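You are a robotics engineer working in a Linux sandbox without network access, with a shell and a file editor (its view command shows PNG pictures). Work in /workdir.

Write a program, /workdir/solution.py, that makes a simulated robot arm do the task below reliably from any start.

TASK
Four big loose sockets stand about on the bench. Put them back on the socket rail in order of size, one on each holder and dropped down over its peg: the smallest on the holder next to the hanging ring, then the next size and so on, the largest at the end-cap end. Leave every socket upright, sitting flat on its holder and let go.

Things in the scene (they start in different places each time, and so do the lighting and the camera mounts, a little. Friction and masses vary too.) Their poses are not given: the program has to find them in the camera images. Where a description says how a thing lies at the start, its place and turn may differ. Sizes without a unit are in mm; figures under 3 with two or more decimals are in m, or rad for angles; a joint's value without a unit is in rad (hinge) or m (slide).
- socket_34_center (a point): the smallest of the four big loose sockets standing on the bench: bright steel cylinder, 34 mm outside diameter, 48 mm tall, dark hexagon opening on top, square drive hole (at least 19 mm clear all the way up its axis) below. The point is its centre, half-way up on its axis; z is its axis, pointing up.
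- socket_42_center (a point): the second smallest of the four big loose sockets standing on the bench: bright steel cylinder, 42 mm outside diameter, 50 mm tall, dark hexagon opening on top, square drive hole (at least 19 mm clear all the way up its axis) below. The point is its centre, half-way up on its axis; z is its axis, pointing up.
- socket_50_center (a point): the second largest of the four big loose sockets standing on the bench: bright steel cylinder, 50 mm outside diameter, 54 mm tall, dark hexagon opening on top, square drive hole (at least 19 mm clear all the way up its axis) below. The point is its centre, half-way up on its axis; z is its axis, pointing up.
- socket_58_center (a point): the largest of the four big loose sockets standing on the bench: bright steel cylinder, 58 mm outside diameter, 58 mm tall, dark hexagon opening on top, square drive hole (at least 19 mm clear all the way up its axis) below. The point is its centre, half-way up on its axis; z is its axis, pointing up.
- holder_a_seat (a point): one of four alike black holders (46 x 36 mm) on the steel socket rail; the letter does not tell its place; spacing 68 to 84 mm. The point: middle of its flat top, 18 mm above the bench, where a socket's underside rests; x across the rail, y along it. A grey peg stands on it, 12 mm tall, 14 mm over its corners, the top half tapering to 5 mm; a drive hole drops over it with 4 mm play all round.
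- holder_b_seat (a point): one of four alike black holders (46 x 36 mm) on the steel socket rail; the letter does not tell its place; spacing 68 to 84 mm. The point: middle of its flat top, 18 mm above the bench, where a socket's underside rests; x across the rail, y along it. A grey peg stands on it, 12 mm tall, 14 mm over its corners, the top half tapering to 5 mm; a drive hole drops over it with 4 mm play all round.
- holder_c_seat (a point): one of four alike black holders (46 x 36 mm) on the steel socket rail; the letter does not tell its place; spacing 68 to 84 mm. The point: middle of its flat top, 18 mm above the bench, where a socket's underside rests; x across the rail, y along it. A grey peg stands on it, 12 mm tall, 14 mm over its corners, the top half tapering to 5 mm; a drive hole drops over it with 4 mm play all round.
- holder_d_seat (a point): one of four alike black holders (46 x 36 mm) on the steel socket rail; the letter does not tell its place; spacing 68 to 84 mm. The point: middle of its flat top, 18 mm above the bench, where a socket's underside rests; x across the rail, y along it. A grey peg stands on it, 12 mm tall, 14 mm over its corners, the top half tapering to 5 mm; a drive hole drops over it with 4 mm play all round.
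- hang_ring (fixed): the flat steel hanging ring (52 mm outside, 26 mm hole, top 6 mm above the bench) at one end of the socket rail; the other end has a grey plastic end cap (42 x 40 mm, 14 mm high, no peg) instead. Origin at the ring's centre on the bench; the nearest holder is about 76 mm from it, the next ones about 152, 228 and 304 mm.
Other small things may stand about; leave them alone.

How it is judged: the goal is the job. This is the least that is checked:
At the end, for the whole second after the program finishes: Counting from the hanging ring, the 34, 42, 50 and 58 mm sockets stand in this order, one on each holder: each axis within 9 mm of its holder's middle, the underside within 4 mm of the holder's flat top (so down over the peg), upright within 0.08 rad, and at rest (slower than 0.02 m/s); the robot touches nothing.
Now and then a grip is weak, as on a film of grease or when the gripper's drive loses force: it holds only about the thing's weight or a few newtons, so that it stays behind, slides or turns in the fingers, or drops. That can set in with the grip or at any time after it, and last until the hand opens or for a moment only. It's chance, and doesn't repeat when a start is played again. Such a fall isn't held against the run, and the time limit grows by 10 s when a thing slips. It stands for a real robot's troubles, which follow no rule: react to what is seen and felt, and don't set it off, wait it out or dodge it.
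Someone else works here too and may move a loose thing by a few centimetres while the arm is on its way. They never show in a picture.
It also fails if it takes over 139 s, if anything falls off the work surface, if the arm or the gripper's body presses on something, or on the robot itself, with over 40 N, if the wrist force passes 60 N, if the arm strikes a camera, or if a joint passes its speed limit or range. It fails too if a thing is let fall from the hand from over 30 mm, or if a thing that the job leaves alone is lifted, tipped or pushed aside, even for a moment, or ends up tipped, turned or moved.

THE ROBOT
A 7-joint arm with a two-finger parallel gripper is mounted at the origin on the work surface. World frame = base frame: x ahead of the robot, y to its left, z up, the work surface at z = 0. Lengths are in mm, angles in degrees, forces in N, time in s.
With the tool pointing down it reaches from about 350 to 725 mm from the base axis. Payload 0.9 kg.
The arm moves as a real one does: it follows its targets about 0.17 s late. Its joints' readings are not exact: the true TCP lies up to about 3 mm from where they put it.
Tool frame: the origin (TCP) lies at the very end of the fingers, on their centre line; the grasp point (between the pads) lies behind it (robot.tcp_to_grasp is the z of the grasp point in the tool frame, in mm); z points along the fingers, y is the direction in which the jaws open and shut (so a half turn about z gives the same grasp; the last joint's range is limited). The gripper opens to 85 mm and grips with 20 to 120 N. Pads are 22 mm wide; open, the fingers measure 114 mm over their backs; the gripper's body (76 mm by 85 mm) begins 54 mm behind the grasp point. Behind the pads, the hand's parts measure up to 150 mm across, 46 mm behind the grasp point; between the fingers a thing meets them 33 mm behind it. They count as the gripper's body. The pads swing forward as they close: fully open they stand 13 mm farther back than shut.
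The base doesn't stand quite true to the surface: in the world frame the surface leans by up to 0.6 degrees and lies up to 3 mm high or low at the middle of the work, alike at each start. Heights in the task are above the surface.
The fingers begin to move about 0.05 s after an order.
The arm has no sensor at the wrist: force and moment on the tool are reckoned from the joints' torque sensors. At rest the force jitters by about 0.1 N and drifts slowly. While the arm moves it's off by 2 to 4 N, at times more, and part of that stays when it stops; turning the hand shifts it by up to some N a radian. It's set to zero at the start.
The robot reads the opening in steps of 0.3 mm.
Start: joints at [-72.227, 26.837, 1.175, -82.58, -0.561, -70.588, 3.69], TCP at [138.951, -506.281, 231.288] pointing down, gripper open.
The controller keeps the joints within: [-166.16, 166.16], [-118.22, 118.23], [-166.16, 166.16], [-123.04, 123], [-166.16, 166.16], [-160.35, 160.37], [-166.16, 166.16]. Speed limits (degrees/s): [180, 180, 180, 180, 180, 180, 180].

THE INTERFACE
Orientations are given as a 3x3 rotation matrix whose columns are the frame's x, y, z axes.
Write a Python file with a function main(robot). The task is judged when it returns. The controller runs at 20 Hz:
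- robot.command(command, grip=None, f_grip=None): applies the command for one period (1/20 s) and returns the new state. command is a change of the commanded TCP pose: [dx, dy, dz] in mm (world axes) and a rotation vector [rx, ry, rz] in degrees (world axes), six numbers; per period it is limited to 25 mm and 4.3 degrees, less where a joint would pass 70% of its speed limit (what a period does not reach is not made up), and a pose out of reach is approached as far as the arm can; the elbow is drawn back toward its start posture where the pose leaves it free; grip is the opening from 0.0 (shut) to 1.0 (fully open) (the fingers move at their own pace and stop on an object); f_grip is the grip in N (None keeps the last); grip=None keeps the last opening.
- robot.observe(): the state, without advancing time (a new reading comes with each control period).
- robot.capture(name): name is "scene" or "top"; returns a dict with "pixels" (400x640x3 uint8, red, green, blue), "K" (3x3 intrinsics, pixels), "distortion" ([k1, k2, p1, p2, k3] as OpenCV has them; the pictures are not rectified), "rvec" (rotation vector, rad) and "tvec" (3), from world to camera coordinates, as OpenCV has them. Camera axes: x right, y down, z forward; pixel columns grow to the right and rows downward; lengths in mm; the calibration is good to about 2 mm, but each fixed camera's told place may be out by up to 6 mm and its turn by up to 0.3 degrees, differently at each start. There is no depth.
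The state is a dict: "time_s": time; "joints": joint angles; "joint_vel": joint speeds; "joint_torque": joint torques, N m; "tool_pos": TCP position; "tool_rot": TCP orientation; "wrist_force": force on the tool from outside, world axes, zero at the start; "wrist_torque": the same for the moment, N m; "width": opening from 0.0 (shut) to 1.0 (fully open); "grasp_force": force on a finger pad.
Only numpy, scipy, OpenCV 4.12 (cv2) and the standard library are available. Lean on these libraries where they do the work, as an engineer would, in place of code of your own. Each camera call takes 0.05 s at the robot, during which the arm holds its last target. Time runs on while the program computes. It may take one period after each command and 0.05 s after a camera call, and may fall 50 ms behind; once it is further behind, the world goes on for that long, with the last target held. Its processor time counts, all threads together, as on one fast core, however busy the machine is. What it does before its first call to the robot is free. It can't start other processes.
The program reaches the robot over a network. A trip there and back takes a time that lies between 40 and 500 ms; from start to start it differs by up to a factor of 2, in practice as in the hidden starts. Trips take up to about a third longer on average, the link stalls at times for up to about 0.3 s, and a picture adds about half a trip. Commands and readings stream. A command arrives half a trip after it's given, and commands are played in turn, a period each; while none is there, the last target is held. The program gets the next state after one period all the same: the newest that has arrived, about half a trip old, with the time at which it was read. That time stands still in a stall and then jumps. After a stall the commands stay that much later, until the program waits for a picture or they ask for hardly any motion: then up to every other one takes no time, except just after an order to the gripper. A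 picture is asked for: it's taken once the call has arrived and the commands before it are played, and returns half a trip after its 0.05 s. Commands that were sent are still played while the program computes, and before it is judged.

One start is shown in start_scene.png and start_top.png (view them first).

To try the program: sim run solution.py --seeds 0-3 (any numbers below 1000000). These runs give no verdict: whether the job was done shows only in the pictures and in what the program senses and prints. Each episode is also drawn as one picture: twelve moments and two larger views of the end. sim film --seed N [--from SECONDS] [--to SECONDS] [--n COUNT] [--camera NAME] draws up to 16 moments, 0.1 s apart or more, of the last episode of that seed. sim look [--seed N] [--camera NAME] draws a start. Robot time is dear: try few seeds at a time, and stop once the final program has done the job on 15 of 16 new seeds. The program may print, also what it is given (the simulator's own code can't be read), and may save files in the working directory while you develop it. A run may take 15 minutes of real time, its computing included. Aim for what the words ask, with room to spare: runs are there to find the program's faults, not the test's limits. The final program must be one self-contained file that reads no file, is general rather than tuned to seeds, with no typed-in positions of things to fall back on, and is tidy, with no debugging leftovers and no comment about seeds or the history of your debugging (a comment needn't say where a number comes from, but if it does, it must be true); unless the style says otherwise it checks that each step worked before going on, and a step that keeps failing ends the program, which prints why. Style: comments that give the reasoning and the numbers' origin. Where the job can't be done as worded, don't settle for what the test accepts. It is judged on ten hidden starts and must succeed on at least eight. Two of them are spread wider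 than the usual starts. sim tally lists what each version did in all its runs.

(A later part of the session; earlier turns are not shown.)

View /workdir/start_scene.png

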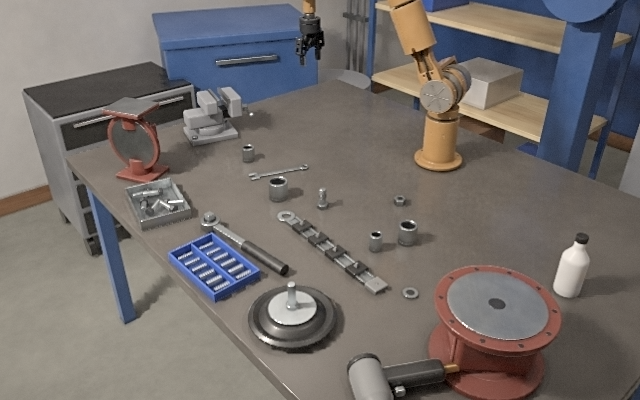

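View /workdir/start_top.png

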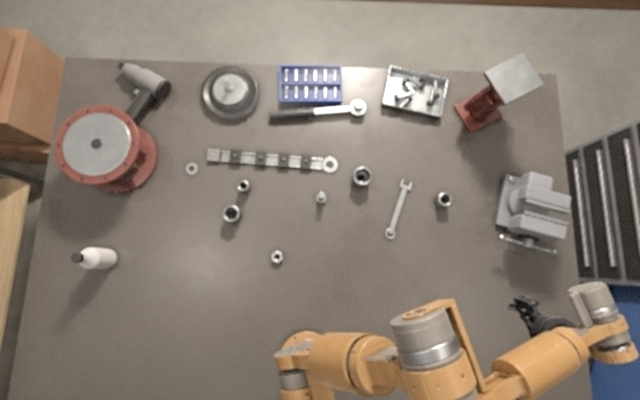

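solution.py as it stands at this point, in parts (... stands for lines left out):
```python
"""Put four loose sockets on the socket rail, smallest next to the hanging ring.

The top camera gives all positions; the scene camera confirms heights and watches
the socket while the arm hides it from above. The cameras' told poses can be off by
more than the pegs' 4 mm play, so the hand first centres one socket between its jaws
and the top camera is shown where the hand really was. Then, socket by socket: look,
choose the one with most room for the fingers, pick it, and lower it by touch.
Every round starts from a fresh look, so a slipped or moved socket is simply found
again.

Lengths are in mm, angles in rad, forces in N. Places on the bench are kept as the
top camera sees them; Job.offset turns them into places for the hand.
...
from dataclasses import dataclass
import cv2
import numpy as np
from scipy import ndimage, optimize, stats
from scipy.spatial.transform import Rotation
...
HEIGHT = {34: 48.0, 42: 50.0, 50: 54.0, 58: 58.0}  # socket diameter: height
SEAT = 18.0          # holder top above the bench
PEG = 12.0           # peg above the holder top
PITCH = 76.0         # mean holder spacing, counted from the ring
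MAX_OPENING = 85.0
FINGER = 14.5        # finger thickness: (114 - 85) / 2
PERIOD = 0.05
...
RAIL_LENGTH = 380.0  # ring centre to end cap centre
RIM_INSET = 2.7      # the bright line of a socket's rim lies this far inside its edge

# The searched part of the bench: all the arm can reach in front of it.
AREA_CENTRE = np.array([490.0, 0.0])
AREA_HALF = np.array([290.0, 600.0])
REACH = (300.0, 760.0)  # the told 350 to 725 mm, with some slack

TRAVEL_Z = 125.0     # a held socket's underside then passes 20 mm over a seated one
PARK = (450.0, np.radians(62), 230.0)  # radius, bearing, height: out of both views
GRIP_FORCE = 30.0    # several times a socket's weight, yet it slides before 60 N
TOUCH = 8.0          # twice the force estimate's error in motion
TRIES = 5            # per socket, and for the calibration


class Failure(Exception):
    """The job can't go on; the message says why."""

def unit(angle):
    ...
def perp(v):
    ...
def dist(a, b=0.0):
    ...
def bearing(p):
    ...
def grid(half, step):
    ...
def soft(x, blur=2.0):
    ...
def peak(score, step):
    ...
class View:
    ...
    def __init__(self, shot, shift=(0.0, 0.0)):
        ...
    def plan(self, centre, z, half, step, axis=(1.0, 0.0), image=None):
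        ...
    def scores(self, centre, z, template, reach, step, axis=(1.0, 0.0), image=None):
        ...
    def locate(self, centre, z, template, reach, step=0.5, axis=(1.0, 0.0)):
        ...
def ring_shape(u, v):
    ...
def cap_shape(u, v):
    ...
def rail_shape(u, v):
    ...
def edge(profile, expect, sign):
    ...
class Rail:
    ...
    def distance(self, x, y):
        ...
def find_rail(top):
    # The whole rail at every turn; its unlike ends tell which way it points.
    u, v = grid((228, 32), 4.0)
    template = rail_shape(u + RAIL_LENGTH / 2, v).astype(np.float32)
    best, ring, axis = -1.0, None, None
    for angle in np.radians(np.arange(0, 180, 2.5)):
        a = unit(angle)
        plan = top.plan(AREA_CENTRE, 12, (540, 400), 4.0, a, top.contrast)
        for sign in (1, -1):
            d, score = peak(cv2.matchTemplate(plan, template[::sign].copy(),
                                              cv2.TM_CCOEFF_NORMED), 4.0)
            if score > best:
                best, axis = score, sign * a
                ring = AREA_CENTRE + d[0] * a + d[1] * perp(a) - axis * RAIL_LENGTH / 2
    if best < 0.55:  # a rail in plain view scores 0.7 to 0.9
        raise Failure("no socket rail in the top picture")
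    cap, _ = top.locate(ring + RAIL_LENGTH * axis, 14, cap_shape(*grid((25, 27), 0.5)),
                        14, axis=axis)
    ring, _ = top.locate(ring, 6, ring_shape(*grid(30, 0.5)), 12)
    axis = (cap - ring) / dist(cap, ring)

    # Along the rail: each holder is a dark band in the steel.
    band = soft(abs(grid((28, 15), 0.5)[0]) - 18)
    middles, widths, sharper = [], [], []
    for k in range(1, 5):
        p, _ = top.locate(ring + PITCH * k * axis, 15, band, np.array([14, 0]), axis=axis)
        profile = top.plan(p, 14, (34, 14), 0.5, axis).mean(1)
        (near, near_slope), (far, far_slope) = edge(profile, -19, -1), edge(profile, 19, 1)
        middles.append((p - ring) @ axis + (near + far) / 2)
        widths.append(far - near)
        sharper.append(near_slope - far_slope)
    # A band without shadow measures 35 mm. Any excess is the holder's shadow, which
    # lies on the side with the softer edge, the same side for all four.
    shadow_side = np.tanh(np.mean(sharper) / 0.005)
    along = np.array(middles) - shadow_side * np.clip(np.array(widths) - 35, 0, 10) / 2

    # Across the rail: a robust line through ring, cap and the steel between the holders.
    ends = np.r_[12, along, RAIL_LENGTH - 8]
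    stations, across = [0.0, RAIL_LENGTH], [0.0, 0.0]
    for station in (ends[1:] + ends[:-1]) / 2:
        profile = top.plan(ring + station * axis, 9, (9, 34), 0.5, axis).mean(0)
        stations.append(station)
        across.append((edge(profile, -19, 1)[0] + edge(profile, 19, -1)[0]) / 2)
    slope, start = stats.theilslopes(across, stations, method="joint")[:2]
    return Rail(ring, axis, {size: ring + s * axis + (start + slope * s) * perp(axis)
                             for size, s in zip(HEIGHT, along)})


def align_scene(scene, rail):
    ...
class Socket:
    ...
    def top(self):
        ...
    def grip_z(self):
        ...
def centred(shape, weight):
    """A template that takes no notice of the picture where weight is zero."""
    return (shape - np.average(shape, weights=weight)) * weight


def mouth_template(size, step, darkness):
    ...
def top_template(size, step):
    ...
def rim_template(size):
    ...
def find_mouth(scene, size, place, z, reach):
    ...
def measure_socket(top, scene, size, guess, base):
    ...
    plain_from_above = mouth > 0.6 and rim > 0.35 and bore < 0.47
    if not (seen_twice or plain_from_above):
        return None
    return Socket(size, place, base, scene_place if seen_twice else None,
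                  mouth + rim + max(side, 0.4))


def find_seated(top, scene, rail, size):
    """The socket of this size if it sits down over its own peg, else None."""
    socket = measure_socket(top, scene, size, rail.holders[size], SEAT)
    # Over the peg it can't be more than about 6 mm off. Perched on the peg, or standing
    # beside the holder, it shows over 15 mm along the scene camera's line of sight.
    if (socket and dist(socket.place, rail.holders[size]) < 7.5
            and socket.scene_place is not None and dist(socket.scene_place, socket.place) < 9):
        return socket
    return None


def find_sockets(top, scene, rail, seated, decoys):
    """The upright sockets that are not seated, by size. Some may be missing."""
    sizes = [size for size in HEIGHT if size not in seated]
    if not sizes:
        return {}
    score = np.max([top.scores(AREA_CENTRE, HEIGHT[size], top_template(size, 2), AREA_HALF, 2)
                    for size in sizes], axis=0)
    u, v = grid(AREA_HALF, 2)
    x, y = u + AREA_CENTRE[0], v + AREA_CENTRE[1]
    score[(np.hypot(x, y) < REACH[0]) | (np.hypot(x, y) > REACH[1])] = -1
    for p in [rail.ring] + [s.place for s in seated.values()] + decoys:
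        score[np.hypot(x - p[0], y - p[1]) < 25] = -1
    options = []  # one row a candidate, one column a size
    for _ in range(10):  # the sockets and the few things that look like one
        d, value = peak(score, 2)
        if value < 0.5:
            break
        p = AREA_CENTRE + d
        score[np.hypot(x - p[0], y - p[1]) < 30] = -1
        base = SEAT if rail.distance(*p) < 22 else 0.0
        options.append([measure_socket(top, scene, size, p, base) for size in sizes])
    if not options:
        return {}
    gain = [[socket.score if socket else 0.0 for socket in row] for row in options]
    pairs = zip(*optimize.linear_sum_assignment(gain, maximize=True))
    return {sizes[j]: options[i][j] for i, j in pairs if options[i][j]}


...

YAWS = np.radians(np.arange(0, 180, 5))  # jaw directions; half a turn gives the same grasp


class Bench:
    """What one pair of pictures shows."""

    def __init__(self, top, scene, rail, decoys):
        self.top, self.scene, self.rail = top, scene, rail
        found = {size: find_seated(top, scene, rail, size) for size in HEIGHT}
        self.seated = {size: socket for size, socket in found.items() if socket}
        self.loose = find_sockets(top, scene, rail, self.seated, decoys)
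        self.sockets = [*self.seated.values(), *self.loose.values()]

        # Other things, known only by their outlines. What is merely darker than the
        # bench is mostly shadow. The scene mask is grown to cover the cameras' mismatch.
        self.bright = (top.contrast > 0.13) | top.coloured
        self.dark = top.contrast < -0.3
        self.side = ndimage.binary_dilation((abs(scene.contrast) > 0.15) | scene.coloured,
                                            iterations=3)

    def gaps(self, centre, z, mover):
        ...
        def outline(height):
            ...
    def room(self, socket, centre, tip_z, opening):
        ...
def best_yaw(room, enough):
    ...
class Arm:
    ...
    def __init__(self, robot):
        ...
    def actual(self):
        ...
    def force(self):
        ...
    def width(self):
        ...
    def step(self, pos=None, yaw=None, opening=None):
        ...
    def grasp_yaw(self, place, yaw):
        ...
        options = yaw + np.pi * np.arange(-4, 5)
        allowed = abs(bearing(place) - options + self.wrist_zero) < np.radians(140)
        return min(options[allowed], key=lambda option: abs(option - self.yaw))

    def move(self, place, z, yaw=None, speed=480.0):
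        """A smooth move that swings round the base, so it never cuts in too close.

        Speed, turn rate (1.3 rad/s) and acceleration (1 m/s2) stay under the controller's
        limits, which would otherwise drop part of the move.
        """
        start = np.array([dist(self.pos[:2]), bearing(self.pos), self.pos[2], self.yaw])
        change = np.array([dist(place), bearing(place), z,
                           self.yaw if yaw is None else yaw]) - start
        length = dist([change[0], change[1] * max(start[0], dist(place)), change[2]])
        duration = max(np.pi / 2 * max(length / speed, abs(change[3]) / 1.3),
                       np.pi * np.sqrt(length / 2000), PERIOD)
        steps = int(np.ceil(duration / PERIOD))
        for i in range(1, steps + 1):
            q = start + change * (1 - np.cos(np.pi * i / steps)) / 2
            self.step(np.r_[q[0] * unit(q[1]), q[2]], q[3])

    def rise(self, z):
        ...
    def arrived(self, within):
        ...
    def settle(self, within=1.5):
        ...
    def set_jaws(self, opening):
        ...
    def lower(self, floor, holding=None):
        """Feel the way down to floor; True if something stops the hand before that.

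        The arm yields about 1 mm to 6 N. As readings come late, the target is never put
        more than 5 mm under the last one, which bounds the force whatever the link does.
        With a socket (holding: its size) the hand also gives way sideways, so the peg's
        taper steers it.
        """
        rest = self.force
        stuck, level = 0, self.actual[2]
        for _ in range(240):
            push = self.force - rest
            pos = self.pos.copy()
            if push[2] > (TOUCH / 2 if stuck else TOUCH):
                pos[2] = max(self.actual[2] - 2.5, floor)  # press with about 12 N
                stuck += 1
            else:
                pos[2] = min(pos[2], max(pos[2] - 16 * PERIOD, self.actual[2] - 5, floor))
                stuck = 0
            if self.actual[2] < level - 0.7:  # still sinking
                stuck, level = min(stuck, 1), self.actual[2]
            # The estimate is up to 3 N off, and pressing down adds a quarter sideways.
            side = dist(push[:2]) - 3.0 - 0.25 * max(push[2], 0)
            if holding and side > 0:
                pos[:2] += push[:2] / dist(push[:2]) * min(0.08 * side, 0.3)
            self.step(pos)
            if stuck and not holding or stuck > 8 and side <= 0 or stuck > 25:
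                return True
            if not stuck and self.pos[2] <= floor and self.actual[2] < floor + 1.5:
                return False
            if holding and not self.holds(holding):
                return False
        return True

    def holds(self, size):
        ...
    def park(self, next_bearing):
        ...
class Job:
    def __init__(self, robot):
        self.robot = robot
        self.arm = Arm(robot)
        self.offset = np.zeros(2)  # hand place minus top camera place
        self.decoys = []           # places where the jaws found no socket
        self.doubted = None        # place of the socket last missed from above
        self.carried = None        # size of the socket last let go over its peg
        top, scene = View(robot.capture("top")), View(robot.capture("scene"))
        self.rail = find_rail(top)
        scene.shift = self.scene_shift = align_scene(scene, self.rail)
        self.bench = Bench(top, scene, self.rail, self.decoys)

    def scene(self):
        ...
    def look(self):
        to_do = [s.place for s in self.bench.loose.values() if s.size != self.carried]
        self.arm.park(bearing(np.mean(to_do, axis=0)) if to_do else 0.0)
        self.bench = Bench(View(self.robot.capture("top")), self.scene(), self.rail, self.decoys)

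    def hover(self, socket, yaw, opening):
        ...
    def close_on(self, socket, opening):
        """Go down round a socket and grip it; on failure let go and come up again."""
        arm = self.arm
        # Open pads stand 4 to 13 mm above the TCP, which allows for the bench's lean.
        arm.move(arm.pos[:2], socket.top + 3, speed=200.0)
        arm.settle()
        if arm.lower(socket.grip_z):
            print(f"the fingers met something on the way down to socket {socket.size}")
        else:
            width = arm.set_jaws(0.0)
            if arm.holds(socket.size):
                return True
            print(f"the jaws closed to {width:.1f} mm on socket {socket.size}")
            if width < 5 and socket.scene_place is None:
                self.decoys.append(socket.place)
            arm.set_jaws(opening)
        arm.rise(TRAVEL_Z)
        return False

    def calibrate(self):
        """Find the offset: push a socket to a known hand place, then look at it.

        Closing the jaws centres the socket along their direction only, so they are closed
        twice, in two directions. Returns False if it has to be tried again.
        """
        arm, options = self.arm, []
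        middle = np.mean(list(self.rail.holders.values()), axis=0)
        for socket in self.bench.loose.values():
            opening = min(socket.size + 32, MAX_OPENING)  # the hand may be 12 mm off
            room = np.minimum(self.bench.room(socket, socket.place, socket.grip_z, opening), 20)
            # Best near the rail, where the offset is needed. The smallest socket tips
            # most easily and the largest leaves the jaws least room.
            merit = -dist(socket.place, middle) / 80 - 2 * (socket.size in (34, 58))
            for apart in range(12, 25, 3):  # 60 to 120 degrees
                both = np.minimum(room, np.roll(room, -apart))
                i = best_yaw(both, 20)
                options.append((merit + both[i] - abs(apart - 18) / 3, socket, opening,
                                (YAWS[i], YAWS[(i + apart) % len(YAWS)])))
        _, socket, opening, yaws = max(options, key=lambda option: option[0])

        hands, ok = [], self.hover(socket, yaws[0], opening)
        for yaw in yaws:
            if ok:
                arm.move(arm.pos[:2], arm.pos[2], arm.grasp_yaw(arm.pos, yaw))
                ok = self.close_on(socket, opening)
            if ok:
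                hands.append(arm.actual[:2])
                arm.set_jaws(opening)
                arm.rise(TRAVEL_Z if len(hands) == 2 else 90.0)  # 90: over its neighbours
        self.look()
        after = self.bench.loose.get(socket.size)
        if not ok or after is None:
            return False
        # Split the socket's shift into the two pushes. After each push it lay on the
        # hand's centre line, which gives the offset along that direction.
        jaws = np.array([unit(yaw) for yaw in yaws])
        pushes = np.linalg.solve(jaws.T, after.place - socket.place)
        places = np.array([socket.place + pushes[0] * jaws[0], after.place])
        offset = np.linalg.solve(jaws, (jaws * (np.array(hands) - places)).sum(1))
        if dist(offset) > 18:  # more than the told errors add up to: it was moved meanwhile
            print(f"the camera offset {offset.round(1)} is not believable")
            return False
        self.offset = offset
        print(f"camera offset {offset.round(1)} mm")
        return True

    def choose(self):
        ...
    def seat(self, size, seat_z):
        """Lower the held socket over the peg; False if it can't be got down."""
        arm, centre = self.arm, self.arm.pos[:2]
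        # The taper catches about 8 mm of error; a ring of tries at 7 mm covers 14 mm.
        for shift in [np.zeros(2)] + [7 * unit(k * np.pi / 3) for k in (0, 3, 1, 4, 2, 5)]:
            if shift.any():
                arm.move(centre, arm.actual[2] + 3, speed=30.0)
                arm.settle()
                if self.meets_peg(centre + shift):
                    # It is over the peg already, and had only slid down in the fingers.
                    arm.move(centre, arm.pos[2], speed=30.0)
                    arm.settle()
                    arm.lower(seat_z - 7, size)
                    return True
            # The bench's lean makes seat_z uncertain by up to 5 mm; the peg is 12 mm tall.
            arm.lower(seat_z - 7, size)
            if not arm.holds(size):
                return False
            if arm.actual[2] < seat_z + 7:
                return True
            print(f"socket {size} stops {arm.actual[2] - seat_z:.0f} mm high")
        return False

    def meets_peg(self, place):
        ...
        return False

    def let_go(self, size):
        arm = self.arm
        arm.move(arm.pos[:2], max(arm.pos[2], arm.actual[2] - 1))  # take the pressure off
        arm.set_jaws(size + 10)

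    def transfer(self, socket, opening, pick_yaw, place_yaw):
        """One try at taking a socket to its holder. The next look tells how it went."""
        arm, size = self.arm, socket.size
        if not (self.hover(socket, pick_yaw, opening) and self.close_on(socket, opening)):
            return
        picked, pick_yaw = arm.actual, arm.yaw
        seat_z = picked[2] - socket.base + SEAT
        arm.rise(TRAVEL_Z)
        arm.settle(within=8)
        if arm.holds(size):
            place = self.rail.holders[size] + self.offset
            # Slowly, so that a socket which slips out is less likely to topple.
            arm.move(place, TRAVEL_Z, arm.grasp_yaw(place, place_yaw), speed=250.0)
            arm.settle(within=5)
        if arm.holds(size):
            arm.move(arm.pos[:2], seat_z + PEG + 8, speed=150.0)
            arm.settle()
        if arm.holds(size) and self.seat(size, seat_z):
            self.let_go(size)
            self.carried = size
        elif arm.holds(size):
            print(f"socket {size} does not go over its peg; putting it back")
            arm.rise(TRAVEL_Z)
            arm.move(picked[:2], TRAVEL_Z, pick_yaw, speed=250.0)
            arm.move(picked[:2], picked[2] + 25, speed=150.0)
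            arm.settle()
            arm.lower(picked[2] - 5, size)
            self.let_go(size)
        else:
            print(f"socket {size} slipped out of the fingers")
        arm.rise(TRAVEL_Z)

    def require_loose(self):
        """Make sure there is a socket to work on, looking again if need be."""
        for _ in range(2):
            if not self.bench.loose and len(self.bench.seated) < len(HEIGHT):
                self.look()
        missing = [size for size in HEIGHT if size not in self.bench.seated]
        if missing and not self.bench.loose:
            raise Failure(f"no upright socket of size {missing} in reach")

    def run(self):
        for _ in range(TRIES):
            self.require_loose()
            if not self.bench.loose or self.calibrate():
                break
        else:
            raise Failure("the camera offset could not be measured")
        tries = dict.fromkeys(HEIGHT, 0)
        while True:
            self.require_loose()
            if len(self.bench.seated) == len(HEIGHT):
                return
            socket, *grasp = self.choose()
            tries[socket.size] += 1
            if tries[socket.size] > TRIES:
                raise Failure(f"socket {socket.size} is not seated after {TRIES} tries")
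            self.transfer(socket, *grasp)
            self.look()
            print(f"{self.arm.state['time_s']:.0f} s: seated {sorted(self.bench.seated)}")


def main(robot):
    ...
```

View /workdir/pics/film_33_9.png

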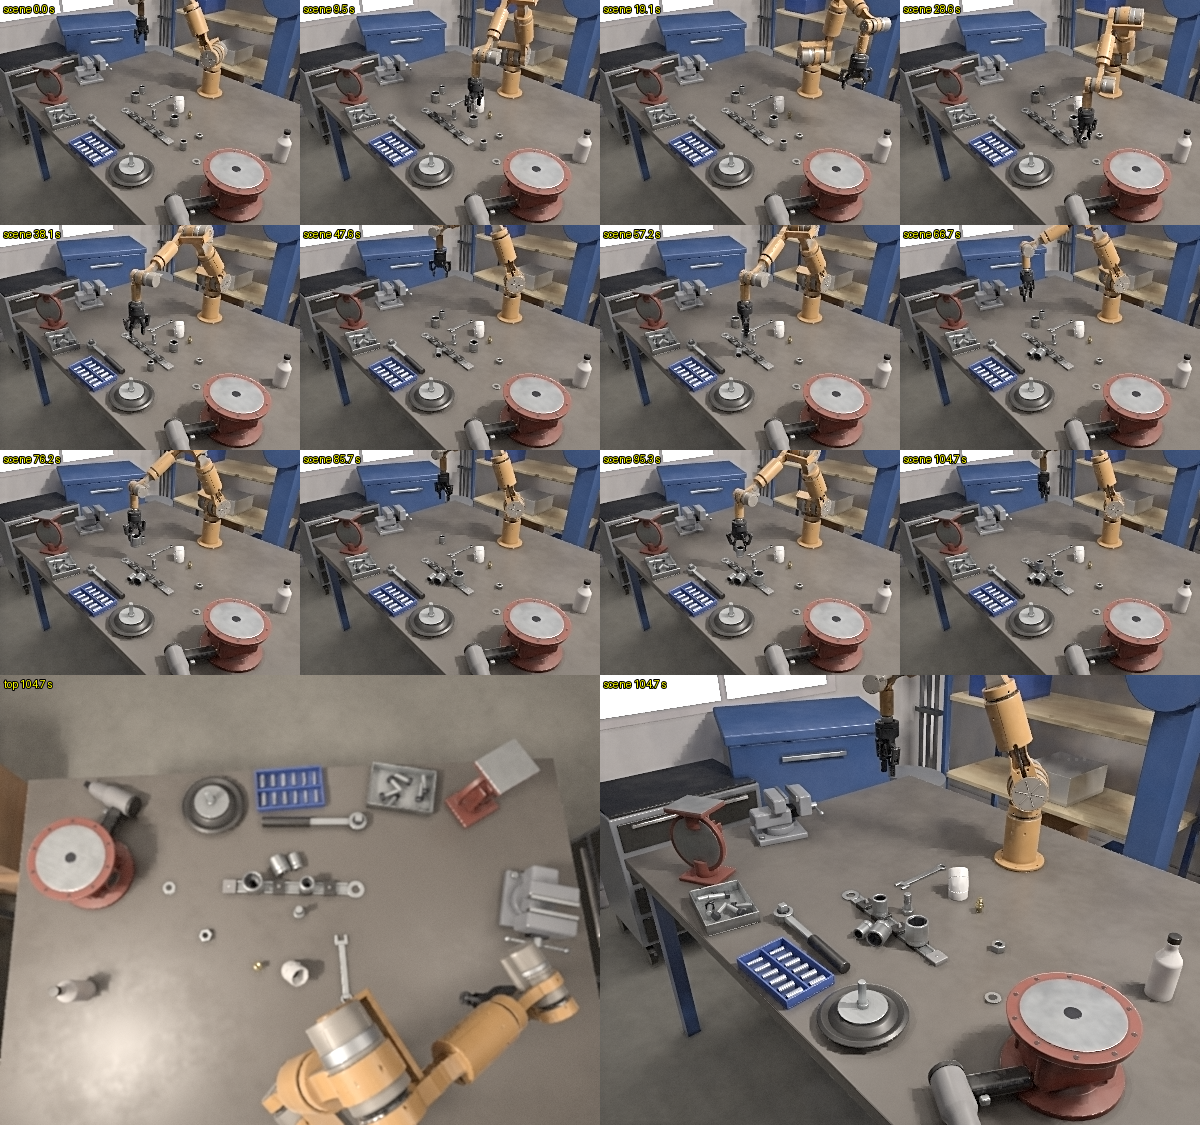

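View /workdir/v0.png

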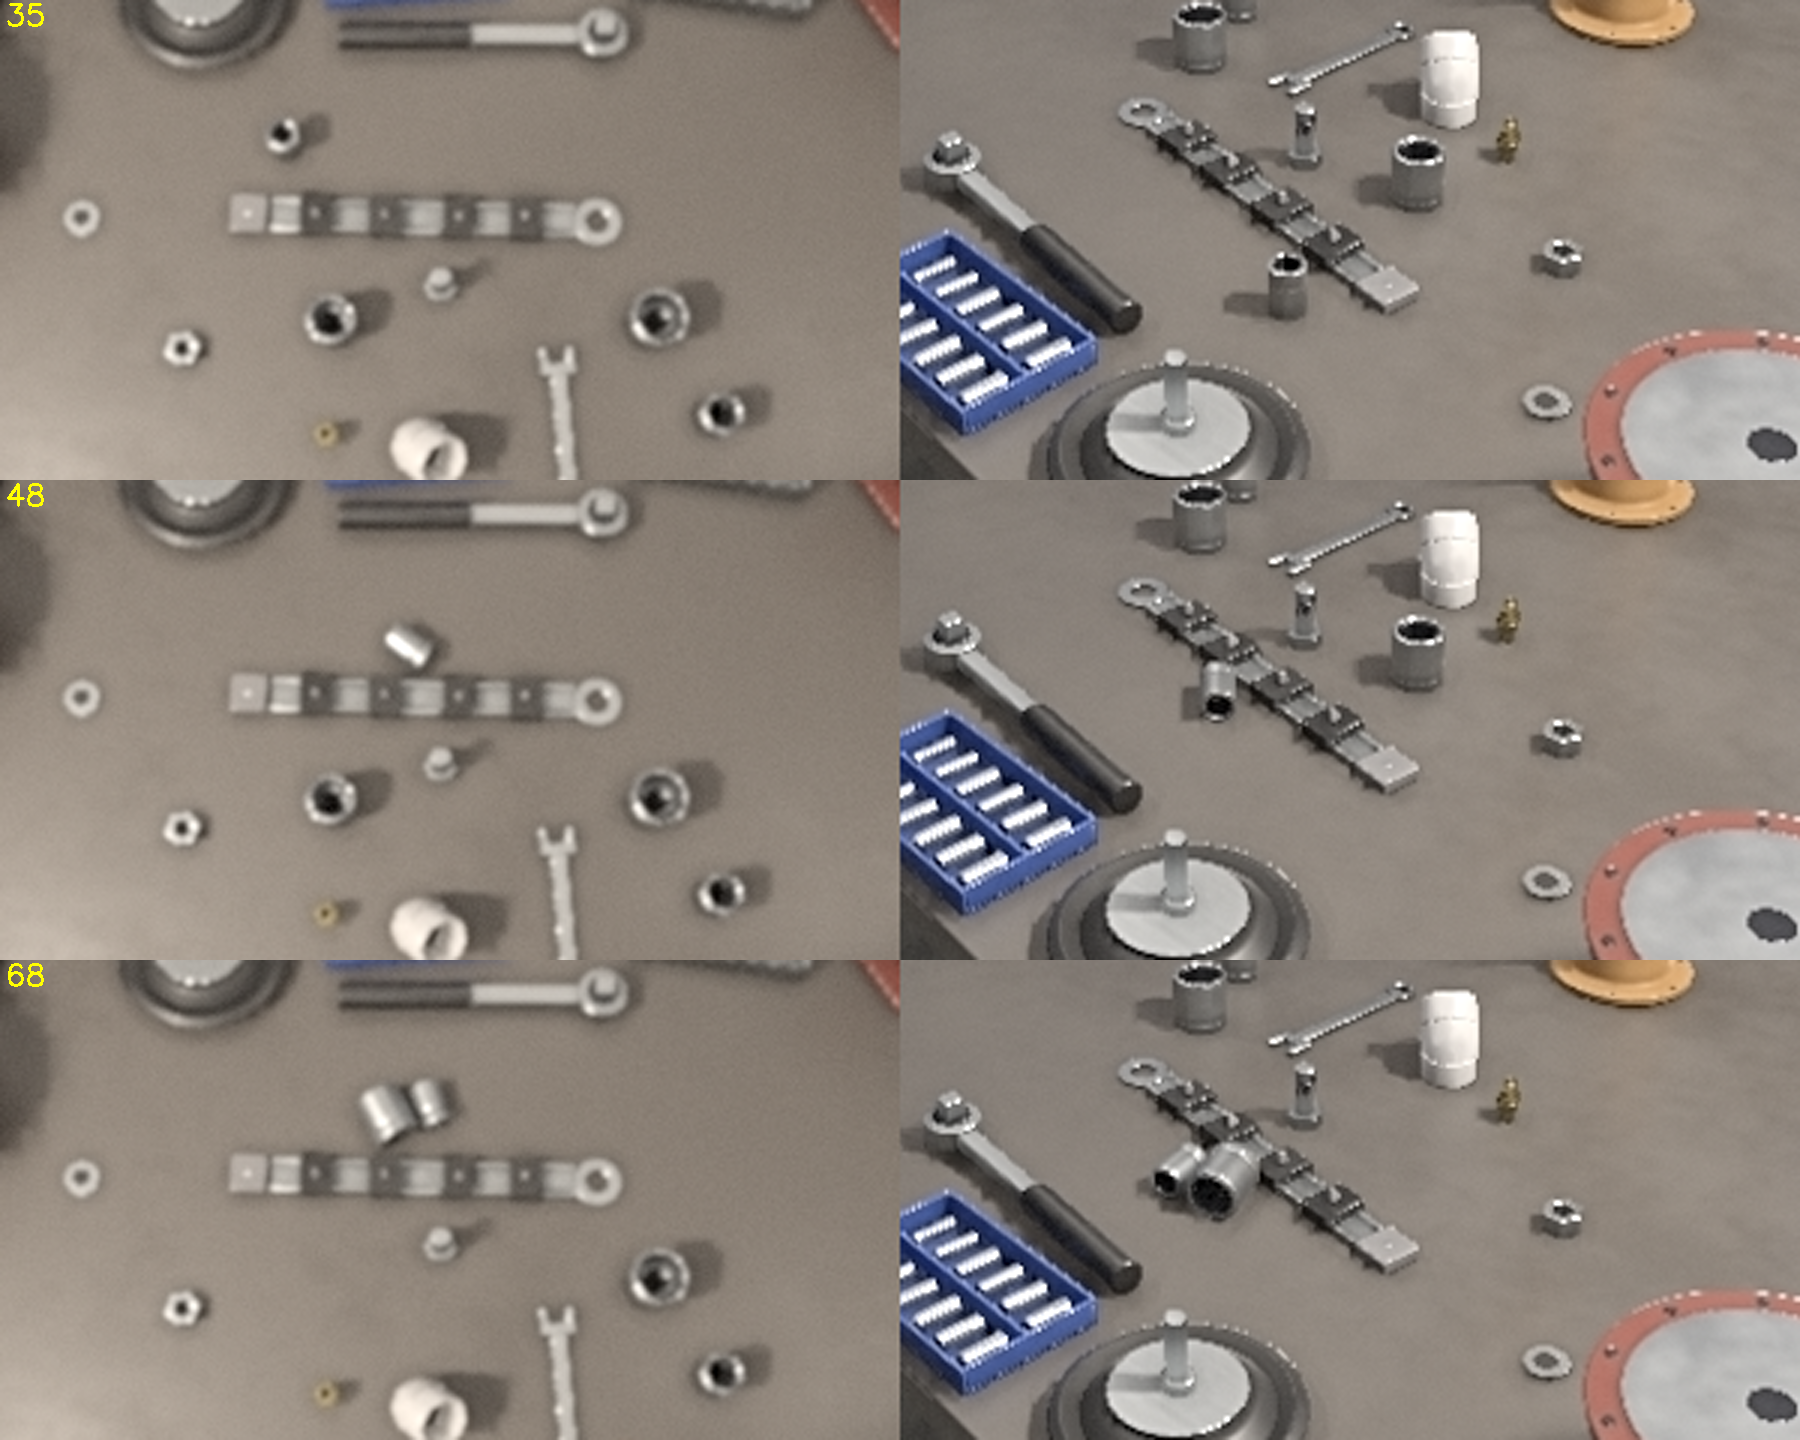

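```bash
cd /workdir; python3 - <<'E'
s=open('solution.py').read()
def rep(a,b,n=1):
    global s
    assert s.count(a)==n,(a,s.count(a))
    s=s.replace(a,b)
a=s.index('def find_seated'); b=s.index('def find_sockets')
s=s[:a]+'''def find_seated(top, scene, rail, size, felt):
    """The socket of this size if it sits down over its own peg, else None.

    felt: the hand felt it go down there, which stands in for a poor scene view.
    """
    socket = measure_socket(top, scene, size, rail.holders[size], SEAT)
    # Over the peg it can't be more than about 6 mm off; 1.5 mm more for the measuring.
    if socket is None or dist(socket.place, rail.holders[size]) > 7.5:
        return None
    # Perched on the peg, it shows some 17 mm along the scene camera's line of sight.
    seen, score = find_mouth(scene, size, socket.place, socket.top, 22)
    down = dist(seen, socket.place) < 9 if score > 0.55 else felt
    return socket if down else None


'''+s[b:]
rep("rail, seated, decoys):","rail, seated):")
rep(" + [s.place for s in seated.values()] + decoys:"," + [s.place for s in seated.values()]:")
rep("def __init__(self, top, scene, rail, decoys):","def __init__(self, top, scene, rail, placed):")
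rep("find_seated(top, scene, rail, size) for","find_seated(top, scene, rail, size, size in placed) for")
rep("self.seated, decoys)","self.seated)")
rep("        self.decoys = []           # places where the jaws found no socket\n","")
rep("        self.carried = None        # size of the socket last let go over its peg\n","        self.placed = set()        # sizes that were felt to go down over their pegs\n")
rep("self.decoys)","self.placed)",2)
rep("if s.size != self.carried]","if s.size not in self.placed]")
rep('''            if width < 5 and socket.scene_place is None:
                self.decoys.append(socket.place)
''','')
a=s.index('    def transfer('); b=s.index('    def require_loose')
s=s[:a]+'''    def put_back(self, size, picked, yaw):
        """Stand the held socket where it was picked up."""
        arm = self.arm
        arm.rise(TRAVEL_Z)
        arm.move(picked[:2], TRAVEL_Z, yaw, speed=CARRY_SPEED)
        arm.move(picked[:2], picked[2] + 22, speed=150.0)  # it may hang that much lower
        arm.settle()
        arm.lower(picked[2] - 3, size)
        self.let_go(size)

    def carry(self, size, seat_z, yaw):
        """Take the lifted socket to its holder and seat it; False if that fails."""
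        arm, place = self.arm, self.rail.holders[size] + self.offset
        arm.move(place, TRAVEL_Z, arm.grasp_yaw(place, yaw), speed=CARRY_SPEED)
        arm.settle(within=5)
        if not arm.holds(size):
            return False
        arm.move(place, seat_z + PEG + 8, speed=150.0)
        arm.settle()
        return arm.holds(size) and self.seat(size, seat_z)

    def transfer(self, socket, opening, pick_yaw, place_yaw):
        """One try at taking a socket to its holder. The next look tells how it went."""
        arm, size = self.arm, socket.size
        self.placed.discard(size)
        if not (self.hover(socket, pick_yaw, opening) and self.close_on(socket, opening)):
            return
        picked, pick_yaw = arm.actual, arm.yaw
        arm.rise(TRAVEL_Z)
        arm.settle(within=8)
        # A grip that has lost its force is not trusted over the rail, where a fall
        # would topple the socket.
        firm = arm.holds(size) and arm.state["grasp_force"] > GRIP_FORCE / 2
        if firm and self.carry(size, picked[2] - socket.base + SEAT, place_yaw):
            self.let_go(size)
            self.placed.add(size)
        elif arm.holds(size):
            why = "does not go over its peg" if firm else "is held too weakly"
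            print(f"socket {size} {why}; putting it back")
            self.put_back(size, picked, pick_yaw)
        else:
            print(f"socket {size} slipped out of the fingers")
        arm.rise(TRAVEL_Z)

'''+s[b:]
rep("GRIP_FORCE = 30.0    # several times a socket's weight, yet it slides before 60 N\n","CARRY_SPEED = 250.0  # mm/s; slow, so that a socket which slips out tends to land upright\nGRIP_FORCE = 30.0    # over four times the heaviest socket's weight, and still gentle\n")
rep('''            print(f"{self.arm.state['time_s']:.0f} s: seated {sorted(self.bench.seated)}")''','''            seated = ", ".join(f"{size} ({dist(s.place, self.rail.holders[size]):.1f} mm off)"
                               for size, s in self.bench.seated.items())
            print(f"{self.arm.state['time_s']:.0f} s, seated: {seated or 'none'}")''')
rep('''        """Lower the held socket over the peg; False if it can't be got down."""''','''        """Lower the held socket over the peg; False if it can't be got down.

        seat_z is the hand's height with the socket on the holder.
        """''')
rep("    return (shape - np","    return (shape - np")
rep("top camera is shown","top camera is shown",0) if False else None
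open('solution.py','w').write(s)
E
python3 - <<'E'
import pickle,glob,numpy as np
# weight of the sockets: vertical force in mid-carry against the empty hand at hover
for f in glob.glob('/workdir/logs/*.pkl')[:6]:
    S=[s for _,_,s in pickle.load(open(f,'rb'))['states']]
    hi=[s for s in S if 120<s['tool_pos'][2]<128]
    e=np.median([s['wrist_force'][2] for s in hi if s['grasp_force']<1])
    print([round(e-np.median([s['wrist_force'][2] for s in hi if s['grasp_force']>20 and abs(s['width']*85+1-D)<3] or [0]),1) for D in (34,42,50,58)])
E
sed -n '/^class Job/,$p' solution.py | head -60; awk 'length>100' solution.py
(cat solution.py; echo "PLAN=['holder','holder']"; cat inj.txt wrap.txt) > dev.py; sim run dev.py --seeds 18
```

```text
[np.float64(2.2), np.float64(3.1), np.float64(5.5), np.float64(5.5)]
[np.float64(2.0), np.float64(3.3), np.float64(5.2), np.float64(5.5)]
[np.float64(2.1), np.float64(2.9), np.float64(4.2), np.float64(6.0)]
[np.float64(2.4), np.float64(4.0), np.float64(4.5), np.float64(6.1)]
[np.float64(2.0), np.float64(3.9), np.float64(4.8), np.float64(6.9)]
[np.float64(2.2), np.float64(3.4), np.float64(4.9), np.float64(7.9)]
class Job:
    def __init__(self, robot):
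        self.robot = robot
        self.arm = Arm(robot)
        self.offset = np.zeros(2)  # hand place minus top camera place
        self.doubted = None        # place of the socket last missed from above
        self.placed = set()        # sizes that were felt to go down over their pegs
        top, scene = View(robot.capture("top")), View(robot.capture("scene"))
        self.rail = find_rail(top)
        scene.shift = self.scene_shift = align_scene(scene, self.rail)
        self.bench = Bench(top, scene, self.rail, self.placed)

    def scene(self):
        return View(self.robot.capture("scene"), self.scene_shift)

    def look(self):
        to_do = [s.place for s in self.bench.loose.values() if s.size not in self.placed]
        self.arm.park(bearing(np.mean(to_do, axis=0)) if to_do else 0.0)
        self.bench = Bench(View(self.robot.capture("top")), self.scene(), self.rail, self.placed)

    def hover(self, socket, yaw, opening):
        """Go above a socket; False if it has been moved since the last look."""
        arm, place = self.arm, socket.place + self.offset
        arm.step(opening=opening)
        arm.move(place, TRAVEL_Z, arm.grasp_yaw(place, yaw))
        arm.settle(within=5)
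        # If a second look found it where it was missed, the hand was merely in the way.
        confirmed = self.doubted is not None and dist(self.doubted, socket.place) < 3
        if socket.scene_place is None or confirmed:
            return True
        seen, score = find_mouth(self.scene(), socket.size, socket.scene_place, socket.top, 10)
        if score > 0.5 and dist(seen, socket.scene_place) < 4:
            return True
        print(f"socket {socket.size} is not where it was; looking again")
        self.doubted = socket.place
        return False

    def close_on(self, socket, opening):
        """Go down round a socket and grip it; on failure let go and come up again."""
        arm = self.arm
        # Open pads stand 4 to 13 mm above the TCP, which allows for the bench's lean.
        arm.move(arm.pos[:2], socket.top + 3, speed=200.0)
        arm.settle()
        if arm.lower(socket.grip_z):
            print(f"the fingers met something on the way down to socket {socket.size}")
        else:
            width = arm.set_jaws(0.0)
            if arm.holds(socket.size):
                return True
            print(f"the jaws closed to {width:.1f} mm on socket {socket.size}")
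            arm.set_jaws(opening)
        arm.rise(TRAVEL_Z)
        return False

    def calibrate(self):
        """Find the offset: push a socket to a known hand place, then look at it.

        Closing the jaws centres the socket along their direction only, so they are closed
        twice, in two directions. Returns False if it has to be tried again.
        """
seed 18: ran (97.07 s, 2.14 s of it while the program computed)
  peaks (forces smoothed over 0.04 s; joint_speed as a share of its limit): {'wrist_N': 21.7, 'joint_speed': 0.45}; upsets: ['socket_34 was moved 35 mm at 2.4 s']
  printed:
    socket 34 is not where it was; looking again
    camera offset [ 0.5 -2.2] mm
    INJECT holder 34 22.4917
      seat 34 True dz 4.4 shift [ 3.9 -3.9] maxside 8.0 maxz 23.9 q7 84
      seated 34 off [-3.  3.] scene [1. 0.] 1.89
    40 s, seated: 34 (4.2 mm off)
    INJECT holder 42 40.4583
      seat 42 True dz 1.9 shift [ 2.5 -3.4] maxside 7.3 maxz 25.6 q7 -86
      seated 42 off [-2.5  4.5] scene [ 1. -1.] 1.94
    59 s, seated: 34 (4.2 mm off), 42 (5.1 mm off)
    INJECT None 50 58.925
      seat 50 True dz 1.4 shift [0. 0.] maxside 4.1 maxz 22.2 q7 -81
      seated 50 off [1. 1.] scene [2. 0.] 2.05
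    78 s, seated: 34 (4.2 mm off), 42 (4.7 mm off), 50 (1.4 mm off)
    INJECT None 58 77.5833
      seat 58 True dz -2.9 shift [0. 0.] maxside 5.2 maxz 20.8 q7 -73
      seated 58 off [ 0.5 -3. ] scene [ 2. -1.] 1.78
    95 s, seated: 34 (4.2 mm off), 42 (5.0 mm off), 50 (1.4 mm off), 58 (3.0 mm off)
    done: all four sockets are seen seated in order
    log 291
seed 18 drawn, picture: /workdir/pics/film_34_18.png
1 run
```

```bash
cd /workdir; python3 - <<'E'
s=open('solution.py').read()
def rep(a,b,n=1):
    global s
    assert s.count(a)==n,(a,s.count(a))
    s=s.replace(a,b)
rep("over four times the heaviest socket's weight, and still gentle","about four times the heaviest socket's weight as the arm feels it")
rep("        # Open pads stand 4 to 13 mm above the TCP, which allows for the bench's lean.\n","        # Fast to just over the rim (open pads stand back, adding margin), then by touch.\n")
rep('''        Speed, turn rate (1.3 rad/s) and acceleration (1 m/s2) stay under the controller's
        limits, which would otherwise drop part of the move.''','''        Speed and turn rate (1.3 rad/s) stay under the controller's 25 mm and 4.3 degrees
        a period, or it would drop part of the move. Acceleration is kept to 1 m/s2.''')
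rep("# press with about 12 N","# ease off to about 15 N")
rep("passes 20 mm over a seated one","passes about 20 mm over a seated one")
rep("# the hand may be 12 mm off","# wide: the offset is still unknown")
rep("    if best < 0.55:  # a rail in plain view scores 0.7 to 0.9","    if best < 0.55:  # a rail in plain view scores about 0.8")
open('solution.py','w').write(s)
import pickle,numpy as np
exec(s.replace("    if best < 0.55:","    print('%.2f'%best,end=' ')\n    if best < 0.55:"))
for k in range(22): find_rail(View(pickle.load(open(f'd/seed{k:02d}.pkl','rb'))['top'][0]))
E
echo; sim run solution.py --seeds 1000-1007
```

```text
0.82 0.84 0.83 0.75 0.81 0.82 0.83 0.71 0.88 0.86 0.82 0.86 0.83 0.86 0.78 0.81 0.88 0.80 0.84 0.83 0.88 0.81 
seed 1000: ran (92.67 s, 1.62 s of it while the program computed)
  peaks (forces smoothed over 0.04 s; joint_speed as a share of its limit): {'wrist_N': 22.77, 'joint_speed': 0.37}; upsets: ['socket_34 was moved 30 mm at 1.5 s']
  printed:
    camera offset [-3.7 -1.2] mm
    39 s, seated: 42 (2.5 mm off)
    58 s, seated: 42 (2.5 mm off), 58 (2.9 mm off)
    74 s, seated: 42 (2.5 mm off), 50 (2.9 mm off), 58 (2.9 mm off)
    91 s, seated: 34 (1.6 mm off), 42 (2.5 mm off), 50 (2.9 mm off), 58 (2.9 mm off)
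    done: all four sockets are seen seated in order
seed 1001: ran (92.5 s, 1.32 s of it while the program computed)
  peaks (forces smoothed over 0.04 s; joint_speed as a share of its limit): {'wrist_N': 21.24, 'joint_speed': 0.39}; upsets: ['socket_34 was moved 31 mm at 23.8 s']
  printed:
    camera offset [0.8 6. ] mm
    38 s, seated: 50 (2.1 mm off)
    56 s, seated: 42 (1.1 mm off), 50 (2.1 mm off)
    74 s, seated: 34 (1.4 mm off), 42 (1.1 mm off), 50 (2.1 mm off)
    91 s, seated: 34 (1.4 mm off), 42 (1.1 mm off), 50 (1.8 mm off), 58 (3.2 mm off)
    done: all four sockets are seen seated in order
seed 1002: ran (90.76 s, 1.77 s of it while the program computed)
  peaks (forces smoothed over 0.04 s; joint_speed as a share of its limit): {'wrist_N': 22.95, 'joint_speed': 0.39}
  printed:
    camera offset [-4.1  6.2] mm
    36 s, seated: 42 (2.5 mm off)
    56 s, seated: 42 (2.5 mm off), 58 (2.1 mm off)
    73 s, seated: 42 (2.5 mm off), 50 (2.1 mm off), 58 (1.8 mm off)
    89 s, seated: 34 (1.0 mm off), 42 (2.5 mm off), 50 (2.1 mm off), 58 (1.8 mm off)
    done: all four sockets are seen seated in order
seed 1003: ran (84.21 s, 1.55 s of it while the program computed)
  peaks (forces smoothed over 0.04 s; joint_speed as a share of its limit): {'wrist_N': 30.46, 'joint_speed': 0.57}; upsets: ['socket_34 was moved 34 mm at 1.8 s']
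  printed:
    camera offset [-3.6 -2.1] mm
    32 s, seated: 42 (0.7 mm off)
    49 s, seated: 42 (0.7 mm off), 50 (1.0 mm off)
    66 s, seated: 34 (0.5 mm off), 42 (0.7 mm off), 50 (1.0 mm off)
    83 s, seated: 34 (0.5 mm off), 42 (0.7 mm off), 50 (1.1 mm off), 58 (0.5 mm off)
    done: all four sockets are seen seated in order
seed 1004: ran (89.18 s, 1.88 s of it while the program computed)
  peaks (forces smoothed over 0.04 s; joint_speed as a share of its limit): {'wrist_N': 22.14, 'joint_speed': 0.52}; upsets: ['socket_34 was moved 32 mm at 2.6 s']
  printed:
    socket 34 is not where it was; looking again
    camera offset [3.1 8.9] mm
    37 s, seated: 58 (0.7 mm off)
    55 s, seated: 50 (0.7 mm off), 58 (1.1 mm off)
    71 s, seated: 34 (0.7 mm off), 50 (0.7 mm off), 58 (1.1 mm off)
    88 s, seated: 34 (0.7 mm off), 42 (1.4 mm off), 50 (1.4 mm off), 58 (0.7 mm off)
    done: all four sockets are seen seated in order
seed 1005: ran (70.29 s, 1.02 s of it while the program computed)
  peaks (forces smoothed over 0.04 s; joint_speed as a share of its limit): {'wrist_N': 14.85, 'joint_speed': 0.39}
  printed:
    camera offset [4.1 6.2] mm
    34 s, seated: 34 (0.5 mm off)
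    51 s, seated: 34 (0.5 mm off), 50 (2.1 mm off)
    68 s, seated: 34 (0.5 mm off), 42 (0.5 mm off), 50 (2.1 mm off)
    stopped: no upright socket of size [58] in reach
seed 1006: ran (90.76 s, 1.67 s of it while the program computed)
  peaks (forces smoothed over 0.04 s; joint_speed as a share of its limit): {'wrist_N': 22.86, 'joint_speed': 0.51}; upsets: ['socket_34 was moved 27 mm at 3.2 s']
  printed:
    socket 34 is not where it was; looking again
    camera offset [0.9 0.5] mm
    40 s, seated: 34 (2.9 mm off)
    57 s, seated: 34 (2.9 mm off), 50 (3.6 mm off)
    socket 42 stops 8 mm high
    socket 42 stops 8 mm high
    socket 42 stops 8 mm high
    socket 42 stops 8 mm high
    88 s, seated: 34 (2.9 mm off), 42 (3.4 mm off), 50 (3.6 mm off)
    stopped: no upright socket of size [58] in reach
seed 1007: ran (86.03 s, 1.27 s of it while the program computed)
  peaks (forces smoothed over 0.04 s; joint_speed as a share of its limit): {'wrist_N': 20.48, 'joint_speed': 0.34}; upsets: ['socket_34 was moved 19 mm at 2.2 s']
  printed:
    camera offset [3.6 3.6] mm
    34 s, seated: 34 (1.6 mm off)
    49 s, seated: 34 (1.6 mm off), 42 (1.6 mm off)
    66 s, seated: 34 (1.6 mm off), 42 (1.6 mm off), 58 (1.6 mm off)
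    84 s, seated: 34 (1.6 mm off), 42 (1.6 mm off), 50 (0.0 mm off), 58 (1.8 mm off)
    done: all four sockets are seen seated in order
seed 1000 drawn, picture: /workdir/pics/film_42_1000.png
seed 1001 drawn, picture: /workdir/pics/film_42_1001.png
seed 1002 drawn, picture: /workdir/pics/film_42_1002.png
seed 1003 drawn, picture: /workdir/pics/film_42_1003.png
seed 1004 drawn, picture: /workdir/pics/film_42_1004.png
seed 1005 drawn, picture: /workdir/pics/film_42_1005.png
seed 1006 drawn, picture: /workdir/pics/film_42_1006.png
seed 1007 drawn, picture: /workdir/pics/film_42_1007.png
8 run
```

View /workdir/pics/film_42_1005.png

View /workdir/pics/film_42_1006.png

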